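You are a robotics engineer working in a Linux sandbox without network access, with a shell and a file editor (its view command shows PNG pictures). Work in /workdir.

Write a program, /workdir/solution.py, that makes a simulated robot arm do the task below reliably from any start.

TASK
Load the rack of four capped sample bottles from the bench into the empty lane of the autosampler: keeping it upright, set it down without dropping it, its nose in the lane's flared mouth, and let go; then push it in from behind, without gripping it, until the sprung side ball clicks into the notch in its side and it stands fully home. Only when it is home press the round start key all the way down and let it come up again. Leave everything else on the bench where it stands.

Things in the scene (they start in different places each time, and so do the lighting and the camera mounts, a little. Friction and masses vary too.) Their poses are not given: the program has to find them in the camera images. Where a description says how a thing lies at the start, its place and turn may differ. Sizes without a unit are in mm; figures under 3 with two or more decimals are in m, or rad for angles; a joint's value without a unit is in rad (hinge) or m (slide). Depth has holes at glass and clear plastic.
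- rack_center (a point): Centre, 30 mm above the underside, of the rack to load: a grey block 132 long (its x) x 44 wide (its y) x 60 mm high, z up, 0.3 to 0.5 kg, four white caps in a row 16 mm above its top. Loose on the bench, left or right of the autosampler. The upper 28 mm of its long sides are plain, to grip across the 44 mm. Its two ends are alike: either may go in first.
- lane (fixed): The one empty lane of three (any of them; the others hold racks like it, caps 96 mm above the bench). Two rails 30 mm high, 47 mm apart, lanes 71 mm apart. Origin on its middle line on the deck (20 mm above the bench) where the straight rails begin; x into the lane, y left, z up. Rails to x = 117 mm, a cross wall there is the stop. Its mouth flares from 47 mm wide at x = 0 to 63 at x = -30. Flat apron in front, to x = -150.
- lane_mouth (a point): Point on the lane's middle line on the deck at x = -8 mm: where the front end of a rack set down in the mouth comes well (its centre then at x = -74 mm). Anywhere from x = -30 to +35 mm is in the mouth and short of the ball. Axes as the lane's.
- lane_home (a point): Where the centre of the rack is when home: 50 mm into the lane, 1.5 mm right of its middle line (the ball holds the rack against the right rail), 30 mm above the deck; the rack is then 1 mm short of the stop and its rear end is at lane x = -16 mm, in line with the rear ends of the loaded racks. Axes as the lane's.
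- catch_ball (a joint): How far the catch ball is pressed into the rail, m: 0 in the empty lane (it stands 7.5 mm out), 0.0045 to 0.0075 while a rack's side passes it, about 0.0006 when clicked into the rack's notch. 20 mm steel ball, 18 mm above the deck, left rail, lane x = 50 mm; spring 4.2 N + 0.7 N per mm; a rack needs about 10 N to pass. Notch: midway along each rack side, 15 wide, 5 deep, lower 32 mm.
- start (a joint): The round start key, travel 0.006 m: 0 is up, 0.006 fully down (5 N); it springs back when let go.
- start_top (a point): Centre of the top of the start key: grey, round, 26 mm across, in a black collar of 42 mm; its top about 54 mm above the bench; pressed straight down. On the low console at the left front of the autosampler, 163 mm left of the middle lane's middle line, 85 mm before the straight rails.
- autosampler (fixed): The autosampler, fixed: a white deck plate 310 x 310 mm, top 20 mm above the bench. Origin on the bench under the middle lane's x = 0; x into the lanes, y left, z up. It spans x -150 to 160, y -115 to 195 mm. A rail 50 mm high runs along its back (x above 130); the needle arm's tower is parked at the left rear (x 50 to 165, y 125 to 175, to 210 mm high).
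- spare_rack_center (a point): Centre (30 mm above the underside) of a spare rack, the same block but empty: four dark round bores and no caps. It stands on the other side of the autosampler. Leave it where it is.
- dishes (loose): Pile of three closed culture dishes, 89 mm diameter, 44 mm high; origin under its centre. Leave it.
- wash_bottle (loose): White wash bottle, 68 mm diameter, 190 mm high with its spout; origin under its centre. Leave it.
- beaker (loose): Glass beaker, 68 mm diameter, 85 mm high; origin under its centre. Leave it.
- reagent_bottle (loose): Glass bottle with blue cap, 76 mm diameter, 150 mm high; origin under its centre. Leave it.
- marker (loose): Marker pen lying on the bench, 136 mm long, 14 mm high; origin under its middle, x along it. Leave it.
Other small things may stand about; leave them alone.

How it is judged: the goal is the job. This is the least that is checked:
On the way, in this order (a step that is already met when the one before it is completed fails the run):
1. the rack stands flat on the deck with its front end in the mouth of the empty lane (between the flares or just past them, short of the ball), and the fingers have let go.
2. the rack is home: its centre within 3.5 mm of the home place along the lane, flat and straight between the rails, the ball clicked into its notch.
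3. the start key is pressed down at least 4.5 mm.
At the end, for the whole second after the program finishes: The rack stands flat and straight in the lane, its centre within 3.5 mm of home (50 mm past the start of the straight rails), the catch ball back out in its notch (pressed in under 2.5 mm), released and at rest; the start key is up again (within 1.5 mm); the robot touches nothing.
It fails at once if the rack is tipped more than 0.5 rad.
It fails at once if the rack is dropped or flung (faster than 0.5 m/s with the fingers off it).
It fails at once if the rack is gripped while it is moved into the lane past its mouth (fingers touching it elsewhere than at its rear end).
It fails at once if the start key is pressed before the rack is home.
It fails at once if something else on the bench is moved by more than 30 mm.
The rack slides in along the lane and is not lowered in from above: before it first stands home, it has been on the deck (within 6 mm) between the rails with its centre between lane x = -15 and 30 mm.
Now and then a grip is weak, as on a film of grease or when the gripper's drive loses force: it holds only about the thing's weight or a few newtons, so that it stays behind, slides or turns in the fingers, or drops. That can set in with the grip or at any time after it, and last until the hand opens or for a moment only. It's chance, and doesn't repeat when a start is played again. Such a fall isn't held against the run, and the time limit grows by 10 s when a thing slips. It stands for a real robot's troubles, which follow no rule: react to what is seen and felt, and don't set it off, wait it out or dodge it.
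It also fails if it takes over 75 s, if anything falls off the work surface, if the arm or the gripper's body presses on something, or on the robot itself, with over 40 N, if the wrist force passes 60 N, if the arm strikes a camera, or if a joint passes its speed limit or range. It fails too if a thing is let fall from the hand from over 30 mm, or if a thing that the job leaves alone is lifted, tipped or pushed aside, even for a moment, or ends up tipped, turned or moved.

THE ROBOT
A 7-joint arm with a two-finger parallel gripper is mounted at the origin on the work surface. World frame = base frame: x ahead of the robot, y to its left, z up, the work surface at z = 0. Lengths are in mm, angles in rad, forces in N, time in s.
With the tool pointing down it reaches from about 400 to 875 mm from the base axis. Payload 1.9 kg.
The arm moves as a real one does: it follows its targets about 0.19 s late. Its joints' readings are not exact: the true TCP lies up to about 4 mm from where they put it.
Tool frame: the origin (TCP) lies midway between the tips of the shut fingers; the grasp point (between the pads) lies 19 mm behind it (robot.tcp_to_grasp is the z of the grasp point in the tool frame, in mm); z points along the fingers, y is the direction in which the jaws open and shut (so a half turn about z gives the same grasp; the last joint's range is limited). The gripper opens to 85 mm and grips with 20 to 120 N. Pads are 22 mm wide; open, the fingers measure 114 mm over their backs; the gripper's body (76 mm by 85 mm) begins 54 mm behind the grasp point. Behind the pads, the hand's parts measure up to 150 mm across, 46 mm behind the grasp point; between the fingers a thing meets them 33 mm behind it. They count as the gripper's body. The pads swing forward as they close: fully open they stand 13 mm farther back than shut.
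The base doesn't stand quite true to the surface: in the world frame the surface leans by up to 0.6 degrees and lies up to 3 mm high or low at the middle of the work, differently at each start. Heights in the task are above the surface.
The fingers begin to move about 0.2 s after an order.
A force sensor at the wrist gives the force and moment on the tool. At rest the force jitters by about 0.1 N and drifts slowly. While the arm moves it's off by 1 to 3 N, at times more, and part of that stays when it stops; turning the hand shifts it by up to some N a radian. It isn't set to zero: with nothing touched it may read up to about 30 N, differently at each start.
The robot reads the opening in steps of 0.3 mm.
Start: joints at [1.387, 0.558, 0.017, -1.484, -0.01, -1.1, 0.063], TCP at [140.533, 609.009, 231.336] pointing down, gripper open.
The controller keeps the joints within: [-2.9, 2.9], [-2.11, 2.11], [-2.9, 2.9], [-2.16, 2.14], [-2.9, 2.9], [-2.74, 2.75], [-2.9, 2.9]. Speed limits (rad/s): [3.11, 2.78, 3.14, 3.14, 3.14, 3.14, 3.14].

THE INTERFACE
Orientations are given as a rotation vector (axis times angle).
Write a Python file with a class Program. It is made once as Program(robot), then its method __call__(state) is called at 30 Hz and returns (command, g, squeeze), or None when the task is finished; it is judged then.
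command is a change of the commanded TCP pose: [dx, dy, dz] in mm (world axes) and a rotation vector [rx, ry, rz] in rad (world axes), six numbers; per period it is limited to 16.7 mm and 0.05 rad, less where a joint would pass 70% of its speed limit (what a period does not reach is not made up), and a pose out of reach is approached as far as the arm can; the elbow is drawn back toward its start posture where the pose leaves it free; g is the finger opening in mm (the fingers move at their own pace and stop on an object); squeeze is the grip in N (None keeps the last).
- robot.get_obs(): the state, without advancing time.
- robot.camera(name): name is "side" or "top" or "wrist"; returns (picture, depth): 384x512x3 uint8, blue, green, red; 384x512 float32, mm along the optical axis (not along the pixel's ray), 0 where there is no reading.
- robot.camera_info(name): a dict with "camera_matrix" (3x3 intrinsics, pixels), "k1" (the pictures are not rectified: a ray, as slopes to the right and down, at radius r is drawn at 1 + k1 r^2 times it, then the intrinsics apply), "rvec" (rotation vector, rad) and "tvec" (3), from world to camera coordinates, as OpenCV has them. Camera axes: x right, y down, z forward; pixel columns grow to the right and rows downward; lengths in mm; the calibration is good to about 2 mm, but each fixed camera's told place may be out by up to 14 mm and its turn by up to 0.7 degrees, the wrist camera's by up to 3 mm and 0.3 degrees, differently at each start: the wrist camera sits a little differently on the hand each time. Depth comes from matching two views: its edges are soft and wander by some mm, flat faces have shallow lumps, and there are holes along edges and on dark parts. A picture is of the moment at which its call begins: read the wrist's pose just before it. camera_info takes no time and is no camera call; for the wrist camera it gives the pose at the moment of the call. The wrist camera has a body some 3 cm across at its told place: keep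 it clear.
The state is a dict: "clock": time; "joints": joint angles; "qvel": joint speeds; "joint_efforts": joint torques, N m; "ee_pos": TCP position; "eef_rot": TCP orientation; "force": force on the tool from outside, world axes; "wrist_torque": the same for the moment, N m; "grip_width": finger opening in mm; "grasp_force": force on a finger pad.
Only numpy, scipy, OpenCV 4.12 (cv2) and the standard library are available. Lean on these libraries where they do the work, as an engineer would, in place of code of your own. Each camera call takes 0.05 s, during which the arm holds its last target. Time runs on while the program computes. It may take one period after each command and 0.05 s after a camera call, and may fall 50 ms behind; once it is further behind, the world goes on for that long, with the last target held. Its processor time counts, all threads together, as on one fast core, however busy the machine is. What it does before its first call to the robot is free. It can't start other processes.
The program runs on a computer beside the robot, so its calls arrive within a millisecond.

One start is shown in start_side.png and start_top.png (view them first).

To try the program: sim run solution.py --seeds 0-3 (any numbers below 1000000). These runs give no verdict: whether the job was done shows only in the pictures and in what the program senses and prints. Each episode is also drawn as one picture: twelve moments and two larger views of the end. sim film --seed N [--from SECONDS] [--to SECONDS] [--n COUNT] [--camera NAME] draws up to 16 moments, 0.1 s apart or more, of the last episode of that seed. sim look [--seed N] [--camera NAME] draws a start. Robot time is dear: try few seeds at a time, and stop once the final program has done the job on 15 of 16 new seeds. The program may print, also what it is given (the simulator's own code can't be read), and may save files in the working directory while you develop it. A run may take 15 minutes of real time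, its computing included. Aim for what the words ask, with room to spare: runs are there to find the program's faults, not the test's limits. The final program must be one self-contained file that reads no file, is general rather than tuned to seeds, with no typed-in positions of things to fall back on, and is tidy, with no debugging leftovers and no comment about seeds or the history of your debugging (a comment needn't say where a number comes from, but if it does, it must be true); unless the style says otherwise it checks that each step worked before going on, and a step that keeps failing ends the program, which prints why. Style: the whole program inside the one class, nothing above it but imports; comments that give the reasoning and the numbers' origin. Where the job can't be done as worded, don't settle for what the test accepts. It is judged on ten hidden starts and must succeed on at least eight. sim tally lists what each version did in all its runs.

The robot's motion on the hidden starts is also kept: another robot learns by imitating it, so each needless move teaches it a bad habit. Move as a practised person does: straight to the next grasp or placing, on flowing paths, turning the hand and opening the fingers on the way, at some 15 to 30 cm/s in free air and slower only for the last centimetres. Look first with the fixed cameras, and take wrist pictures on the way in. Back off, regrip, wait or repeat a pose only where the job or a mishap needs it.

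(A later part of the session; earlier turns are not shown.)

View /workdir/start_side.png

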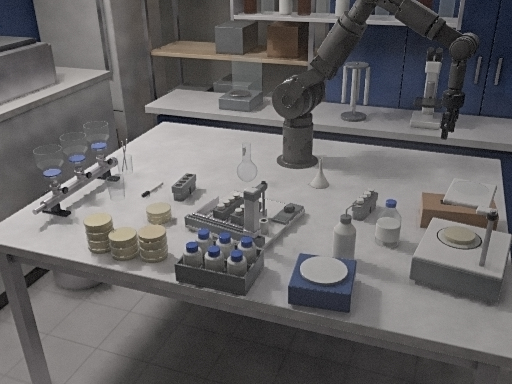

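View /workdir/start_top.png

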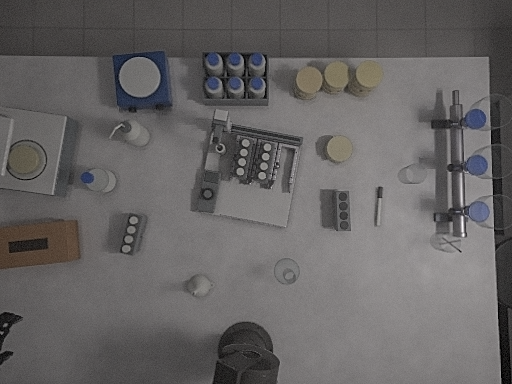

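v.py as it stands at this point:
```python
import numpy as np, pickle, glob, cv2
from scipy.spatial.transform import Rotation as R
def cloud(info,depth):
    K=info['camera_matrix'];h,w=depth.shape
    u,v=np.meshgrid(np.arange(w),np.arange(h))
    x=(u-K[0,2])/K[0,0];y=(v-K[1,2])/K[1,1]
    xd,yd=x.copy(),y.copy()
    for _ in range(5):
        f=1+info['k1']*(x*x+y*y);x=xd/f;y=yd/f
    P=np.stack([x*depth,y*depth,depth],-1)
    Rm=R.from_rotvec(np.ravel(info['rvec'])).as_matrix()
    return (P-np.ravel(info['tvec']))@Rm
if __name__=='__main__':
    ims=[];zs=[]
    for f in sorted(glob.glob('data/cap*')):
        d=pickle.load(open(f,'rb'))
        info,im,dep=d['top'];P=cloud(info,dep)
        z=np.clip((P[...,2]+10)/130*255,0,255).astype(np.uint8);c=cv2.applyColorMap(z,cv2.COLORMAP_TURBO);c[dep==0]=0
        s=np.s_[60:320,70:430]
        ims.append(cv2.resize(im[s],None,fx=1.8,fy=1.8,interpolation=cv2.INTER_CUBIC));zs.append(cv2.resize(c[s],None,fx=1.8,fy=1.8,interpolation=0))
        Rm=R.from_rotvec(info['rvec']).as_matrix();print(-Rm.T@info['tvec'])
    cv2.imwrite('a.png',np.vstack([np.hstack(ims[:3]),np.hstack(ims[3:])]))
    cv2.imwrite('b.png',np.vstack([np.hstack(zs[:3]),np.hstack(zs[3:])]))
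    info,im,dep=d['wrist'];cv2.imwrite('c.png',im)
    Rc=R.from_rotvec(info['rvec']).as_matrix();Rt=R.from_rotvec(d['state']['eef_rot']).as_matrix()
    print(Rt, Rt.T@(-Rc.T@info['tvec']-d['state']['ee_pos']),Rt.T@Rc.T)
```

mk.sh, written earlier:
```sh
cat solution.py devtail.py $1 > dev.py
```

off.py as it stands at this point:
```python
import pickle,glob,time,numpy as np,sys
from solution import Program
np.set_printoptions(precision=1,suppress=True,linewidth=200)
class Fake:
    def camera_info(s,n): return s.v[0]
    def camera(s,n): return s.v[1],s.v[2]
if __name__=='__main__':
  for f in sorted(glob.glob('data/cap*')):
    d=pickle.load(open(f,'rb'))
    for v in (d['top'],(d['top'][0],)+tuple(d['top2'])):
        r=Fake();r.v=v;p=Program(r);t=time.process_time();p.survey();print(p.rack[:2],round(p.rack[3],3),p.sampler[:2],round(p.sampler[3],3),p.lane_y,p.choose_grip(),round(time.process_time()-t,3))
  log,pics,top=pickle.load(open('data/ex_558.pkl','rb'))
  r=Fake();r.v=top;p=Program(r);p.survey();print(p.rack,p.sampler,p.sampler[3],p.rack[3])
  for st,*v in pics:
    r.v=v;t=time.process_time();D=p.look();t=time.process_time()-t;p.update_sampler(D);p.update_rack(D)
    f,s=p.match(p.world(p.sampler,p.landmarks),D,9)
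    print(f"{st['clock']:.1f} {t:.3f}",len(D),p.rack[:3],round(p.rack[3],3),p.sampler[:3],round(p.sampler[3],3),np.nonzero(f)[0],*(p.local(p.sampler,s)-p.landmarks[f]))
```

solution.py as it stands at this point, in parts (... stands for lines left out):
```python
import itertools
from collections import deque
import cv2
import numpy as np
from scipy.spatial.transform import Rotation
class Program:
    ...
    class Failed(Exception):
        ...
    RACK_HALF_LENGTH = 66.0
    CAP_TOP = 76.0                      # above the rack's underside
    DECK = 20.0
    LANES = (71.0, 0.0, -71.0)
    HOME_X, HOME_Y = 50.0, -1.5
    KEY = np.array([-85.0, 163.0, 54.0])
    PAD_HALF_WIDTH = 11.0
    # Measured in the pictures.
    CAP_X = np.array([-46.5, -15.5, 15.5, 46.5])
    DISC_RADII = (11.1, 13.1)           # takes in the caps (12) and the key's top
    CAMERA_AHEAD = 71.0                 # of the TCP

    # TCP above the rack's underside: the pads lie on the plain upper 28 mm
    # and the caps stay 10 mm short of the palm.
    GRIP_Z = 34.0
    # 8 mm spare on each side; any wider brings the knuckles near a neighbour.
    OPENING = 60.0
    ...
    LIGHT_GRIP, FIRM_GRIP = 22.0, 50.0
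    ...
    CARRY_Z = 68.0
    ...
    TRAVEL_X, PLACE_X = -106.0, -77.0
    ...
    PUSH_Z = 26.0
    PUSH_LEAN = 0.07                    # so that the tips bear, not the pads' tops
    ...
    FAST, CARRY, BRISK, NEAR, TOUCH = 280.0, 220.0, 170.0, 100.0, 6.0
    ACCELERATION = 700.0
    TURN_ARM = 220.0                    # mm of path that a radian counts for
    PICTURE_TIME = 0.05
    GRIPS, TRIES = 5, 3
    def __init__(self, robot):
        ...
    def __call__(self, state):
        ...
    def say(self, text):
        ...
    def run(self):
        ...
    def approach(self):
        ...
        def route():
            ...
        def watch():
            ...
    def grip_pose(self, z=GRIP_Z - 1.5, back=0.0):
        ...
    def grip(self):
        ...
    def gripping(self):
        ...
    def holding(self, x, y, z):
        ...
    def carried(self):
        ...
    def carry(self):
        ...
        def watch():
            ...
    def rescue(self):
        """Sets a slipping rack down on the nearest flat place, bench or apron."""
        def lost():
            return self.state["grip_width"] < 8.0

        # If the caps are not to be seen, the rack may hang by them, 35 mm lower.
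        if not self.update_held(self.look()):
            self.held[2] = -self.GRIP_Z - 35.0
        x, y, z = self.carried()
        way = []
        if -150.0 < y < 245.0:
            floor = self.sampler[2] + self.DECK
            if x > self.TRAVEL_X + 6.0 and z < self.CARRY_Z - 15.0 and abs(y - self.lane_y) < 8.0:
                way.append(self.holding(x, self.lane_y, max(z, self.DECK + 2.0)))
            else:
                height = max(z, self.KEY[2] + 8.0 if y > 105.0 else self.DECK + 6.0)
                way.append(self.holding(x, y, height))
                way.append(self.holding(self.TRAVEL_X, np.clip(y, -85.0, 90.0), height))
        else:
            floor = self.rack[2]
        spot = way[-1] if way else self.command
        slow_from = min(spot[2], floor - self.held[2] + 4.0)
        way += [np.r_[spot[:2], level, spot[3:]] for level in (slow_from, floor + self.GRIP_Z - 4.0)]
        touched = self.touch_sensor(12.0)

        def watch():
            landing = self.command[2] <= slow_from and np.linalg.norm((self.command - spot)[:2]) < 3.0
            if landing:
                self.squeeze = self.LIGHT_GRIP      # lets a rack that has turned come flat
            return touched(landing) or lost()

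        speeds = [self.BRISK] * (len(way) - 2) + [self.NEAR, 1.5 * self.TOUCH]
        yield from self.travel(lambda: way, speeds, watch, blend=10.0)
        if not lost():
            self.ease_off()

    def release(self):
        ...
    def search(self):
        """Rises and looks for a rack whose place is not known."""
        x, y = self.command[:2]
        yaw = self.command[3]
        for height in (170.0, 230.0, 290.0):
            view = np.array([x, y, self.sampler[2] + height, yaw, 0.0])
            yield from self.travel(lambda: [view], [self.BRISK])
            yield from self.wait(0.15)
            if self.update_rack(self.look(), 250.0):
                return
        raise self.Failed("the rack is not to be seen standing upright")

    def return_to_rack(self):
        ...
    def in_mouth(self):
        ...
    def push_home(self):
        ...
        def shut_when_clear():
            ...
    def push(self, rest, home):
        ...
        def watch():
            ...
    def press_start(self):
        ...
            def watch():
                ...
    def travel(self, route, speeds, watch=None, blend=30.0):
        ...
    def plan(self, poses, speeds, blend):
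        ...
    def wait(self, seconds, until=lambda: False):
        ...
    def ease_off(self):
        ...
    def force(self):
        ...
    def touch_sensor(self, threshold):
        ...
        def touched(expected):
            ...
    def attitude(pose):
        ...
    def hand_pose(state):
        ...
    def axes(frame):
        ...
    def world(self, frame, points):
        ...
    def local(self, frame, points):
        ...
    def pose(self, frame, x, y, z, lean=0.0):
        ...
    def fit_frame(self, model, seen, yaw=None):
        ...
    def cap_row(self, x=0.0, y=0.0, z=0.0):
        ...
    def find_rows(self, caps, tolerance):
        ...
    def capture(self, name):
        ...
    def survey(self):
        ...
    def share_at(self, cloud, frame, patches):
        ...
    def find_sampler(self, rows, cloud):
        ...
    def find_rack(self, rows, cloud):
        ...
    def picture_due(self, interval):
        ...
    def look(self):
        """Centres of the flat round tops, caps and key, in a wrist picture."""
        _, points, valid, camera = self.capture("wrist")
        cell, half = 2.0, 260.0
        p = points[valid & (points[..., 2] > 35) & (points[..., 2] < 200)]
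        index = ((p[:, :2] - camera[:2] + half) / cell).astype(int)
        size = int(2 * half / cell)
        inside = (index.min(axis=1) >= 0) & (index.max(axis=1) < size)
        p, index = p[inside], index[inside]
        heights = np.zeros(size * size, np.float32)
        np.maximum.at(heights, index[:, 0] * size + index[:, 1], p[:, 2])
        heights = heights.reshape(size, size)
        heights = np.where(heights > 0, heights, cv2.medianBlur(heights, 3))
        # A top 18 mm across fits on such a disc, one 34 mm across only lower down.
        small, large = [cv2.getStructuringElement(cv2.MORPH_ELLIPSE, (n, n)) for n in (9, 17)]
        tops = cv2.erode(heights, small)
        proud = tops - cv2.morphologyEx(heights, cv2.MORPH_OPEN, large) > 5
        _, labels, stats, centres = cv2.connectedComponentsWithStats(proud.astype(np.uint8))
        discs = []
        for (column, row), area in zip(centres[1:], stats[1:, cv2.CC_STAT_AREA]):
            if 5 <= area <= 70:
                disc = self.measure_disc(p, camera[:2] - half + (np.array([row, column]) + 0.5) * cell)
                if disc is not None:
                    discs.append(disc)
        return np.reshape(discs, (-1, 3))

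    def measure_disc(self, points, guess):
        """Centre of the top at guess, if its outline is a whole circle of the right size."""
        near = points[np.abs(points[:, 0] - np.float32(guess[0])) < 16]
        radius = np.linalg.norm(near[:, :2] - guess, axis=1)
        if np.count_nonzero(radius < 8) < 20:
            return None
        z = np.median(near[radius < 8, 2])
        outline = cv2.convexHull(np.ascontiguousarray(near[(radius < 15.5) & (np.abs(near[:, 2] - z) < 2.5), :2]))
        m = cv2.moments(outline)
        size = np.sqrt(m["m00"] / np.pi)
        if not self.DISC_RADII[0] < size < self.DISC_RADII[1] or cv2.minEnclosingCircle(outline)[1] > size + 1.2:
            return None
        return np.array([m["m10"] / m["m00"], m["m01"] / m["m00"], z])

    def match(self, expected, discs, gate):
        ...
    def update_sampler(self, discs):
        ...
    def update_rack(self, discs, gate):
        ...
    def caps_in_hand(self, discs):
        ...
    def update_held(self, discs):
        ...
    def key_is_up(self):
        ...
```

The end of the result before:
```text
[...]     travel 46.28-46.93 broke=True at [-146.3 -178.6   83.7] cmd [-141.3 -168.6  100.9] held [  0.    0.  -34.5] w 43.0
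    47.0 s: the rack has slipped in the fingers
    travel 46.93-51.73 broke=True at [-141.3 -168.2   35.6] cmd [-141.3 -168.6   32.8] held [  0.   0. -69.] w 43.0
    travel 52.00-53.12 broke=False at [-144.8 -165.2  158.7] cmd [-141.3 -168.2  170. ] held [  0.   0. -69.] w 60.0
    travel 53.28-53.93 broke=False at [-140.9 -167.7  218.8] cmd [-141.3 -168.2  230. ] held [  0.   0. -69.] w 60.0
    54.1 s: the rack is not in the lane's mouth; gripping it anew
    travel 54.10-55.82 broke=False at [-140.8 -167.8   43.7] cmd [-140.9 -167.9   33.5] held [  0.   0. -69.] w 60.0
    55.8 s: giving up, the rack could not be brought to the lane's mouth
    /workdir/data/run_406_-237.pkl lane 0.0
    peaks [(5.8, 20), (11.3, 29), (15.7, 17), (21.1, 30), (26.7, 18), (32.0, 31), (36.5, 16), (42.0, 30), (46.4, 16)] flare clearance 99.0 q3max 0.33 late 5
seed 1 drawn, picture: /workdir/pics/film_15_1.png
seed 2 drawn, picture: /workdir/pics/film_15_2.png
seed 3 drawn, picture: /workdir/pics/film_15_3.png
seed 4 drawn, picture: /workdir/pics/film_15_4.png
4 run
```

```bash
cd /workdir; cat > off3.py <<'E'
from off import *
import cv2
log,pics,top,notes=pickle.load(open(sys.argv[1],'rb'))
ks=[int(k) for k in sys.argv[2:]]
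class P(Program):
    def measure_disc(self, points, guess):
        near = points[np.abs(points[:, 0] - np.float32(guess[0])) < 16]
        radius = np.linalg.norm(near[:, :2] - guess, axis=1)
        if (radius<8).sum()<20: return
        z = np.median(near[radius < 8, 2])
        outline = cv2.convexHull(np.ascontiguousarray(near[(radius < 15.5) & (np.abs(near[:, 2] - z) < 2.5), :2]))
        m = cv2.moments(outline)
        print('   ',self.local(self.H,np.r_[guess,z]),f"r={np.sqrt(m['m00']/np.pi):.2f} enc={cv2.minEnclosingCircle(outline)[1]:.2f}",np.array([m["m10"] / m["m00"], m["m01"] / m["m00"]])-guess)
r=Fake();p=P(r);p.clock=0;o=[]
from v import cloud
for k in ks:
    st=pics[k][0];print(k,st['clock']);r.v=pics[k][1:];p.H=p.hand_pose(st);p.look()
    Z=cloud(r.v[0],r.v[2])[...,2]-st['ee_pos'][2];c=cv2.applyColorMap(np.clip((Z-np.percentile(Z[60:220,230:280],90)+30)*6,0,255).astype(np.uint8),cv2.COLORMAP_TURBO);c[r.v[2]==0]=0
    o.append(np.vstack([r.v[1],c]))
cv2.imwrite('a.png',np.hstack(o))
E
python3 -c "
import pickle
log,pics,top,notes=pickle.load(open('data/run_415_-265.pkl','rb'));print([(i,round(t,1),len(d)) for i,(t,d) in enumerate(notes)])"; python3 off3.py data/run_415_-265.pkl 9 13 14 15
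```

View /workdir/a.png

```text
[(0, 2.5, 1), (1, 2.9, 3), (2, 3.2, 4), (3, 3.5, 6), (4, 3.8, 5), (5, 4.1, 5), (6, 4.5, 3), (7, 5.8, 1), (8, 6.1, 1), (9, 6.1, 1), (10, 11.2, 1), (11, 12.5, 5), (12, 13.3, 6), (13, 14.2, 11), (14, 16.9, 1), (15, 17.2, 1), (16, 17.2, 1), (17, 22.3, 1), (18, 23.6, 5), (19, 24.4, 7), (20, 25.2, 7)]
9 6.1167
    [  3.5 -43.7  81.9] r=7.86 enc=13.45 [-1.3 -5.1]
    [-9.5  1.8 48.7] r=11.69 enc=14.78 [ 1.  -0.8]
    [14.2  1.7 91.4] r=8.60 enc=15.16 [ 0.7 -0.2]
    [-0.1 44.4 71.6] r=11.93 enc=14.07 [0.9 0.4]
    [46.9  1.8 49.3] r=12.14 enc=12.50 [ 1.  -0.5]
13 14.1667
    [ -49.1   -1.3 -215.7] r=11.11 enc=11.99 [ 1.3 -0.1]
    [ -32.   -13.9 -231.6] r=9.91 enc=15.21 [-1.  -1.3]
    [ -16.9   -0.9 -215.5] r=11.93 enc=12.72 [ 0.8 -0.3]
    [  14.2   -1.5 -215.2] r=11.55 enc=12.20 [ 0.2 -0. ]
    [  44.7   -0.5 -215. ] r=11.51 enc=12.15 [ 0.6 -0.8]
    [  71.7  226.1 -193.3] r=11.74 enc=12.73 [-0.4 -1. ]
    [  97.8  160.9 -193.7] r=11.48 enc=12.32 [-1.2 -1.9]
    [ 101.   237.5 -193.2] r=11.93 enc=13.00 [-0.2 -1.5]
    [ 126.2  170.1 -193.4] r=11.33 enc=12.00 [ 0.1 -0.5]
    [ 155.2  181.5 -193. ] r=11.82 enc=12.79 [-0.1 -0.5]
    [ 130.3  247.6 -192.6] r=11.61 enc=12.38 [-0.5 -0.9]
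    [ 174.8  176.6 -208.4] r=11.02 enc=13.73 [-0.3 -2.8]
    [ 173.2  201.2 -206.8] r=10.10 enc=15.20 [-2.1  0.1]
    [ 158.4  258.6 -192.6] r=11.81 enc=12.66 [-0.1 -0.5]
    [ 191.4  245.  -238.8] r=11.02 enc=14.04 [-3.6 -0.7]
    [ 191.3  303.3 -238.2] r=12.24 enc=14.37 [ 0.1 -0.8]
14 16.9167
    [  0.8 -45.   73.8] r=11.37 enc=14.79 [-0.3  0.1]
    [-9.8 -0.1 41.7] r=11.55 enc=14.75 [ 0.3 -0.4]
    [14.  -0.5 85. ] r=8.66 enc=15.11 [ 0.9 -0.2]
    [-0.3 41.9 62.1] r=12.63 enc=15.33 [1.  1.4]
    [47.6 -0.2 41.8] r=12.18 enc=12.52 [ 0.6 -0.3]
15 17.2333
    [ -0.3 -44.3  68.6] r=11.98 enc=14.48 [ 0.5 -0. ]
    [-10.3  -0.1  41.5] r=11.79 enc=15.07 [ 0.6 -0.4]
    [13.8 -0.9 84.9] r=8.83 enc=15.19 [ 0.7 -0. ]
    [-0.8 42.6 65.5] r=12.28 enc=14.58 [0.8 0.4]
    [47.1 -0.4 41.9] r=12.12 enc=12.54 [ 1.1 -0.2]
```

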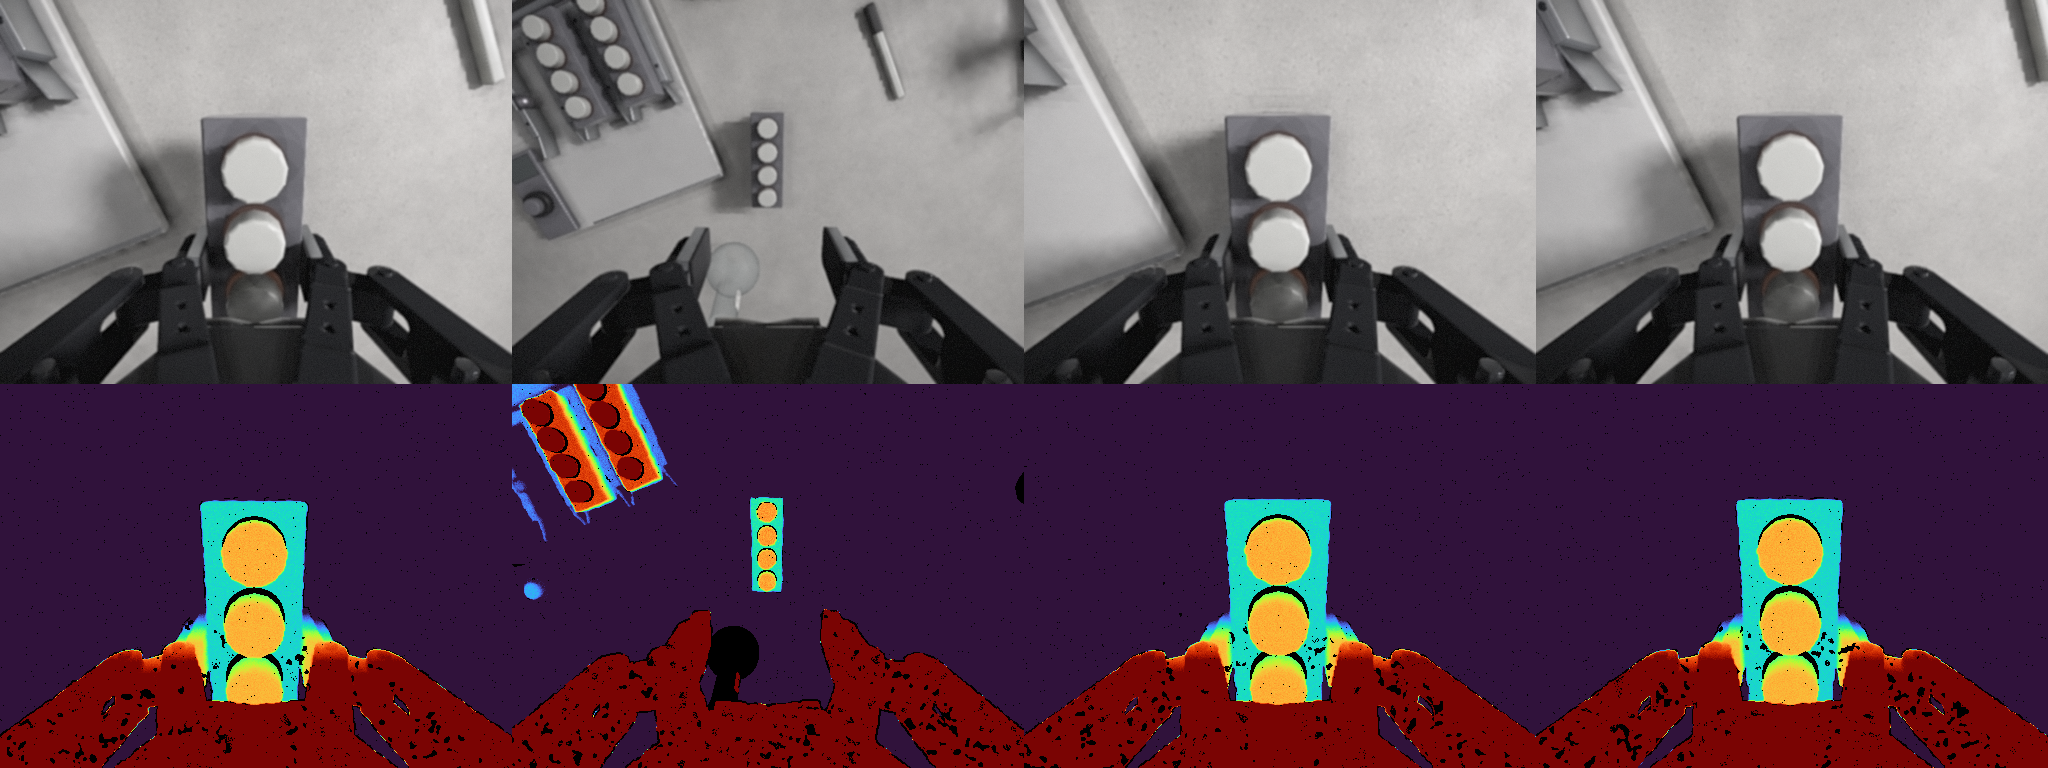

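```bash
cd /workdir; python3 - <<'E'
s=open('solution.py').read()
s=s.replace('''        _, points, valid, camera = self.capture("wrist")
        cell, half = 2.0, 260.0
        p = points[valid & (points[..., 2] > 35) & (points[..., 2] < 200)]
''','''        self.state = self.robot.get_obs()
        _, points, valid, camera = self.capture("wrist")
        # Leave out the bench, and the palm, which overhangs a held rack's caps.
        p = points[valid & (points[..., 2] > 35) & (points[..., 2] < self.state["ee_pos"][2] + 54)]
        cell, half = 2.0, 260.0
''')
s=s.replace("(11.1, 13.1)","(10.7, 13.2)").replace("> size + 1.2","> size + 1.4")
s=s.replace('''        x, y = self.command[:2]
        yaw = self.command[3]
        for height in (170.0, 230.0, 290.0):
            view = np.array([x, y, self.sampler[2] + height, yaw, 0.0])
            yield from self.travel(lambda: [view], [self.BRISK])
            yield from self.wait(0.15)
''','''        below = np.r_[self.command[:2], self.sampler[2], self.command[3]]
        for height in (170.0, 240.0, 310.0):
            yield from self.travel(lambda: [self.pose(below, 0, 0, height)], [self.CARRY])
            yield from self.wait(0.15)
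''')
s=s.replace("self.touch_sensor(12.0)","self.touch_sensor(9.0)")
open('solution.py','w').write(s)
s=open('off.py').read()
s=s.replace("    def camera_info","    def get_obs(s): return s.st\n    def camera_info")
open('off.py','w').write(s)
E
cat > off4.py <<'E'
from off import *
for f in sys.argv[1:]:
    log,pics,top,notes=pickle.load(open(f,'rb'));print(f)
    r=Fake();p=Program(r);p.clock=0;p.held=np.array([0,0,-34.5])
    for st,*v in pics[:22]:
        r.v=v;r.st=st;D=p.look();m,s=p.caps_in_hand(D)
        print(f"  {st['clock']:.1f} z {st['ee_pos'][2]:.0f} n {len(D)} rows {len(p.find_rows(D,3))}",*p.local(p.hand_pose(st),s))
E
python3 off4.py data/run_415_-265.pkl data/run_474_256.pkl data/run_373_-249.pkl
```

```text
data/run_415_-265.pkl
  2.5 z 202 n 1 rows 0
  2.9 z 197 n 4 rows 0
  3.2 z 195 n 4 rows 0
  3.5 z 190 n 7 rows 1
  3.8 z 184 n 5 rows 1
  4.1 z 171 n 5 rows 1
  4.5 z 126 n 3 rows 0
  5.8 z 41 n 2 rows 0 [16.3 -0.4 42.4] [47.5 -0.3 42.6]
  6.1 z 82 n 2 rows 0 [16.2 -0.2 42.4] [47.4 -0.1 42.6]
  6.1 z 82 n 2 rows 0 [16.8  1.6 49. ] [47.9  1.7 49.3]
  11.2 z 33 n 2 rows 0 [16.  -0.3 42.5] [47.2 -0.3 42.8]
  12.5 z 169 n 5 rows 0
  13.3 z 231 n 7 rows 0
  14.2 z 291 n 11 rows 2
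  16.9 z 41 n 2 rows 0 [17.2 -0.4 41.8] [48.3 -0.3 41.8]
  17.2 z 82 n 2 rows 0 [16.9 -0.4 41.7] [48.2 -0.2 41.9]
  17.2 z 82 n 2 rows 0 [17.1  1.3 48.2] [48.2  1.5 48.5]
  22.3 z 34 n 2 rows 0 [16.7 -0.1 41.9] [48.   0.  42.2]
  23.6 z 169 n 5 rows 0
  24.4 z 231 n 7 rows 0
  25.2 z 291 n 11 rows 2
data/run_474_256.pkl
  1.9 z 195 n 4 rows 1
  2.2 z 188 n 5 rows 1
  2.5 z 171 n 5 rows 1
  4.1 z 46 n 2 rows 0 [16.3 -0.4 42.8] [47.6 -0.5 42.9]
  4.5 z 86 n 3 rows 0 [16.4 -0.4 42.6] [47.5 -0.5 42.7]
  4.5 z 86 n 3 rows 0 [17.  -1.7 49.2] [48.2 -1.7 49.4]
  9.7 z 37 n 2 rows 0 [16.2 -0.7 42.8] [47.5 -0.8 43. ]
  10.9 z 172 n 4 rows 0
  11.8 z 233 n 6 rows 1
  14.1 z 44 n 3 rows 0 [15.6 -0.4 42. ] [46.9 -0.5 42. ]
  14.4 z 86 n 3 rows 0 [15.4 -0.6 41.9] [46.7 -0.7 42. ]
  14.4 z 86 n 3 rows 0 [15.8 -1.9 48.5] [47.1 -2.  48.6]
  19.5 z 37 n 3 rows 0 [15.2 -0.6 42.2] [46.5 -0.7 42.4]
  20.8 z 172 n 4 rows 0
  21.6 z 233 n 5 rows 0
  22.4 z 293 n 7 rows 1
  25.2 z 43 n 3 rows 0 [15.5 -0.3 42.3] [46.8 -0.5 42.2]
  25.5 z 86 n 3 rows 0 [15.5 -0.6 39.6] [46.8 -0.7 39.4]
  25.5 z 86 n 3 rows 0 [15.8 -1.5 46.1] [47.  -1.7 45.9]
  31.9 z 58 n 3 rows 0 [15.3 -0.6 39.9] [46.5 -0.8 40. ]
  33.0 z 171 n 6 rows 0
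  33.9 z 232 n 8 rows 0
data/run_373_-249.pkl
  2.4 z 203 n 2 rows 0
  2.7 z 198 n 2 rows 0
  3.0 z 196 n 3 rows 0
  3.3 z 191 n 4 rows 1
  3.6 z 188 n 4 rows 1
  3.9 z 182 n 4 rows 1
  4.2 z 158 n 4 rows 1
  5.8 z 45 n 2 rows 0 [15.9  1.8 41.7] [47.2  1.9 41.2]
  6.1 z 87 n 2 rows 0 [15.9  2.  41.5] [47.2  2.1 41.2]
  6.1 z 87 n 2 rows 0 [17.   4.2 47.7] [48.3  4.2 47.5]
  11.2 z 38 n 2 rows 0 [15.9  2.2 41.7] [47.   2.2 41.5]
  12.4 z 170 n 3 rows 0
  13.2 z 232 n 4 rows 1
  15.6 z 45 n 2 rows 0 [16.5  1.8 41.6] [47.7  1.8 41.1]
  15.9 z 87 n 2 rows 0 [16.5  1.9 41.5] [47.6  2.  41.2]
  15.9 z 87 n 2 rows 0 [17.3  4.1 47.5] [48.6  4.1 47.3]
  21.0 z 38 n 2 rows 0 [16.2  2.1 41.6] [47.5  2.2 41.4]
  22.2 z 170 n 3 rows 0
  23.1 z 232 n 4 rows 1
  25.4 z 45 n 2 rows 0 [16.3  1.9 41.5] [47.7  1.8 41.1]
  25.8 z 87 n 2 rows 0 [16.3  2.  41.4] [47.5  1.9 41.1]
  25.8 z 87 n 2 rows 0 [17.4  3.9 47.5] [48.6  4.  47.2]
```

```bash
cd /workdir; sed -i 's/r.v=pics\[k\]\[1:\];/r.v=pics[k][1:];r.st=st;/' off3.py; python3 off3.py data/run_415_-265.pkl 6 11 12 19
```

View /workdir/a.png

```text
6 4.45
    [  3.1   0.9 -50.3] r=11.62 enc=12.23 [0.6 0.2]
    [ 33.6   1.8 -50. ] r=11.83 enc=12.25 [ 0.7 -0.6]
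    [ 64.9   1.4 -49.7] r=11.77 enc=12.12 [0.4 0.3]
11 12.5333
    [-14.   -1.  -94.1] r=11.79 enc=12.64 [0.4 0.3]
    [ 16.4  -1.1 -93.7] r=11.66 enc=12.40 [ 1.2 -0.1]
    [ 48.2  -0.9 -93.5] r=11.63 enc=12.34 [ 0.5 -0. ]
    [ 83.9 169.2 -88.4] r=9.62 enc=14.45 [-0.3 -2. ]
    [100.2 160.5 -72.1] r=12.01 enc=12.71 [-0.8 -1.1]
    [128.3 169.5 -71.8] r=11.96 enc=13.07 [0.3 0.2]
12 13.35
    [ -17.1   -2.  -155.7] r=11.17 enc=12.32 [ 0.9 -0.5]
    [  14.2   -1.8 -155.2] r=11.47 enc=12.18 [ 0.7 -0.7]
    [  45.5   -1.9 -155.1] r=11.48 enc=11.94 [ 0.5 -0.3]
    [  83.1  168.6 -149.6] r=9.53 enc=13.43 [-0.6 -1.8]
    [  72.4  223.9 -133.5] r=11.96 enc=12.65 [-0.1 -0.6]
    [  97.2  158.2 -133.8] r=11.90 enc=12.45 [ 0.1 -0.8]
    [ 126.2  168.7 -133.4] r=12.15 enc=12.94 [ 0.1 -0.6]
    [ 101.1  231.7 -133.3] r=10.79 enc=12.16 [0.5 1.2]
    [ 117.4  228.1 -149. ] r=12.54 enc=15.35 [ 1.2 -1. ]
    [ 144.1  191.6 -148.7] r=8.75 enc=13.41 [-2.6  0.2]
    [ 154.7  180.  -133.1] r=11.59 enc=13.04 [ 0.  -0.8]
19 24.4
    [ -16.    -0.2 -155.6] r=11.41 enc=12.27 [ 1.5 -0.3]
    [  15.1   -0.3 -155.4] r=11.61 enc=12.24 [ 1.  -0.1]
    [  46.5   -0.1 -155. ] r=11.57 enc=12.18 [0.7 0.1]
    [  78.3  214.3 -133.6] r=11.85 enc=12.59 [-0.5 -0.7]
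    [ 102.7  148.4 -134. ] r=11.82 enc=12.56 [-0.5 -1.4]
    [ 131.7  159.7 -133.6] r=11.99 enc=12.87 [-0.7 -1.5]
    [ 108.2  225.2 -133.2] r=12.22 enc=13.39 [-0.6 -0.6]
```

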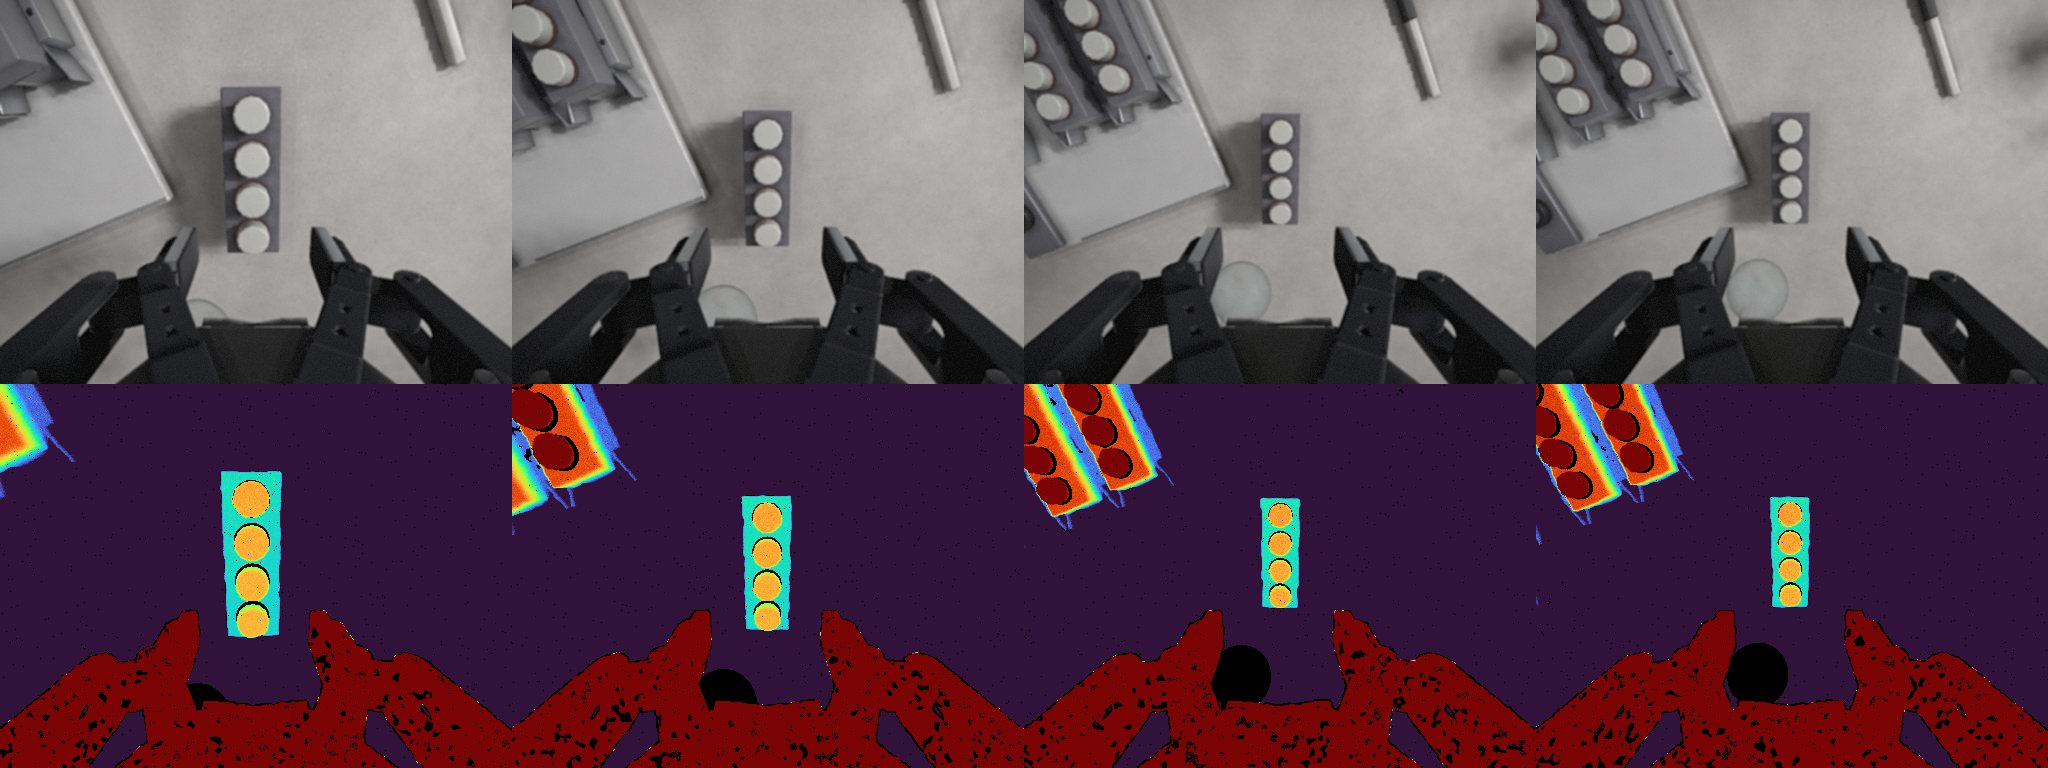

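```bash
cd /workdir; python3 - <<'E'
s=open('solution.py').read()
s=s.replace("""        proud = tops - cv2.morphologyEx(heights, cv2.MORPH_OPEN, large) > 5
        _, labels,""","""        proud = (tops > cv2.morphologyEx(heights, cv2.MORPH_OPEN, large) + 5) & (tops > cv2.dilate(tops, small) - 4)
        _, _,""").replace("5 <= area <= 70","3 <= area <= 50")
open('solution.py','w').write(s)
s=open('off4.py').read()
s=s.replace("D=p.look();","t=time.process_time();D=p.look();t=time.process_time()-t;").replace("f\"  {st['clock']:.1f}","f\"  {t:.3f} {st['clock']:.1f}")
open('off4.py','w').write(s)
E
python3 off4.py data/run_415_-265.pkl data/run_474_256.pkl data/run_560_380.pkl | cut -c1-40 | paste - - -; sh mk.sh; sim run dev.py --seeds 1-2
```

```text
data/run_415_-265.pkl	  0.023 2.5 z 202 n 1 rows 0	  0.012 2.9 z 197 n 4 rows 0
  0.013 3.2 z 195 n 4 rows 0	  0.012 3.5 z 190 n 7 rows 1	  0.013 3.8 z 184 n 5 rows 1
  0.010 4.1 z 171 n 5 rows 1	  0.012 4.5 z 126 n 4 rows 1	  0.014 5.8 z 41 n 2 rows 0 [16.2 -0.4 4
  0.016 6.1 z 82 n 2 rows 0 [16.2 -0.2 4	  0.013 6.1 z 82 n 2 rows 0 [16.8  1.6 4	  0.014 11.2 z 33 n 2 rows 0 [16.  -0.3 
  0.012 12.5 z 169 n 6 rows 1	  0.013 13.3 z 231 n 8 rows 1	  0.013 14.2 z 291 n 11 rows 2
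  0.011 16.9 z 41 n 2 rows 0 [17.2 -0.4 	  0.011 17.2 z 82 n 2 rows 0 [16.9 -0.4 	  0.011 17.2 z 82 n 2 rows 0 [17.1  1.3 
  0.011 22.3 z 34 n 2 rows 0 [16.7 -0.1 	  0.011 23.6 z 169 n 6 rows 1	  0.012 24.4 z 231 n 8 rows 1
  0.012 25.2 z 291 n 11 rows 2	data/run_474_256.pkl	  0.022 1.9 z 195 n 4 rows 1
  0.012 2.2 z 188 n 5 rows 1	  0.011 2.5 z 171 n 5 rows 1	  0.016 4.1 z 46 n 2 rows 0 [16.3 -0.4 4
  0.015 4.5 z 86 n 3 rows 0 [16.4 -0.4 4	  0.014 4.5 z 86 n 3 rows 0 [17.  -1.7 4	  0.017 9.7 z 37 n 2 rows 0 [16.2 -0.7 4
  0.011 10.9 z 172 n 5 rows 1	  0.011 11.8 z 233 n 6 rows 1	  0.017 14.1 z 44 n 3 rows 0 [15.6 -0.4 
  0.016 14.4 z 86 n 3 rows 0 [15.4 -0.6 	  0.016 14.4 z 86 n 3 rows 0 [15.8 -1.9 	  0.017 19.5 z 37 n 3 rows 0 [15.2 -0.6 
  0.011 20.8 z 172 n 5 rows 1	  0.012 21.6 z 233 n 6 rows 1	  0.014 22.4 z 293 n 7 rows 1
  0.017 25.2 z 43 n 3 rows 0 [15.4 -0.3 	  0.018 25.5 z 86 n 3 rows 0 [15.5 -0.6 	  0.015 25.5 z 86 n 3 rows 0 [15.8 -1.5 
  0.021 31.9 z 58 n 3 rows 0 [15.3 -0.6 	  0.013 33.0 z 171 n 7 rows 1	  0.013 33.9 z 232 n 9 rows 1
data/run_560_380.pkl	  0.018 1.6 z 183 n 3 rows 0	  0.012 1.8 z 174 n 3 rows 0
  0.013 2.1 z 163 n 4 rows 1	  0.013 2.3 z 154 n 4 rows 1	  0.011 2.6 z 133 n 4 rows 1
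  0.014 4.0 z 75 n 3 rows 0	  0.016 4.3 z 107 n 3 rows 0	  0.015 4.5 z 113 n 3 rows 0
  0.014 4.8 z 113 n 4 rows 0	  0.014 5.0 z 113 n 4 rows 0	  0.015 5.3 z 112 n 4 rows 0
  0.013 5.5 z 111 n 3 rows 0	  0.019 5.8 z 107 n 4 rows 0	  0.019 6.0 z 97 n 4 rows 0
  0.016 6.3 z 79 n 3 rows 0	  0.041 10.5 z 51 n 9 rows 0	  0.043 10.9 z 58 n 8 rows 0 [35.4  0.3 
  0.028 11.2 z 74 n 7 rows 0	  0.023 11.4 z 82 n 5 rows 0	  0.015 11.7 z 87 n 2 rows 0
  0.015 11.9 z 91 n 1 rows 0	  0.013 13.6 z 99 n 1 rows 0	
seed 1: ran (16.1 s)
  peaks (forces smoothed over 0.04 s; joint_speed as a share of its limit): {'wrist_N': 39.1, 'joint_speed': 0.22}
  printed:
    travel 0.08-5.10 broke=False at [-239.6 -222.8   45.3] cmd [-240.9 -222.1   33.9] held None w 60.0
    travel 5.10-5.37 broke=False at [-240.8 -221.9   35.8] cmd [-240.9 -222.1   35.9] held [ -0.    0.  -34.5] w 51.8
    travel 5.43-8.18 broke=True at [-77.4  -1.7  55.2] cmd [-77.7  -2.1  52.7] held [  0.7   2.1 -34.7] w 43.0
    travel 8.45-9.27 broke=False at [-146.9    2.5   51.6] cmd [-162.5    0.    46. ] held [  0.7   2.1 -34.7] w 60.0
    travel 9.47-11.53 broke=True at [-25.8   0.4  48.2] cmd [-22.7  -1.5  47.5] held [  0.7   2.1 -34.7] w 0.0
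    travel 11.53-14.12 broke=True at [-85.1 163.6  48.2] cmd [-85.  163.   46.2] held [  0.7   2.1 -34.7] w -0.0
    travel 14.12-14.65 broke=False at [-87.9 163.3  81.3] cmd [-85.1 163.6  93.2] held [  0.7   2.1 -34.7] w 0.0
    14.8 s: the rack is home and the start key has been pressed
    /workdir/data/run_373_-249.pkl lane 0.0
    peaks [(5.6, 14), (8.4, 44), (10.5, 18), (11.7, 13), (14.2, 20)] flare clearance 3.3 q3max 0.46 late 0
seed 2: ran (15.43 s)
  peaks (forces smoothed over 0.04 s; joint_speed as a share of its limit): {'wrist_N': 26.79, 'joint_speed': 0.19}
  printed:
    travel 0.08-3.47 broke=False at [-151.5  285.6   42.6] cmd [-151.1  284.9   32.7] held None w 60.0
    travel 3.47-3.73 broke=False at [-152.1  285.5   33.8] cmd [-151.1  284.9   34.7] held [ -0.    0.  -34.5] w 51.8
    travel 3.80-7.10 broke=True at [-77.4 -70.4  53.3] cmd [-77.8 -70.7  50.4] held [  0.8  -0.3 -33.2] w 43.0
    travel 7.37-8.18 broke=False at [-146.6  -68.4   51.7] cmd [-161.9  -71.    46. ] held [  0.8  -0.3 -33.2] w 60.0
    travel 8.38-10.65 broke=True at [-23.5 -72.2  48.3] cmd [-20.2 -72.5  47.5] held [  0.8  -0.3 -33.2] w 0.0
    travel 10.65-13.45 broke=True at [-84.1 163.7  49.3] cmd [-85.  163.   46.8] held [  0.8  -0.3 -33.2] w 0.0
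    travel 13.45-13.98 broke=False at [-87.9 162.6  81.6] cmd [-84.1 163.7  94.3] held [  0.8  -0.3 -33.2] w 0.0
    14.1 s: the rack is home and the start key has been pressed
    /workdir/data/run_474_256.pkl lane -71.0
    peaks [(3.8, 14), (7.2, 25), (9.5, 14), (10.9, 15), (13.6, 29)] flare clearance 4.4 q3max 0.33 late 0
seed 1 drawn, picture: /workdir/pics/film_17_1.png
seed 2 drawn, picture: /workdir/pics/film_17_2.png
2 run
```

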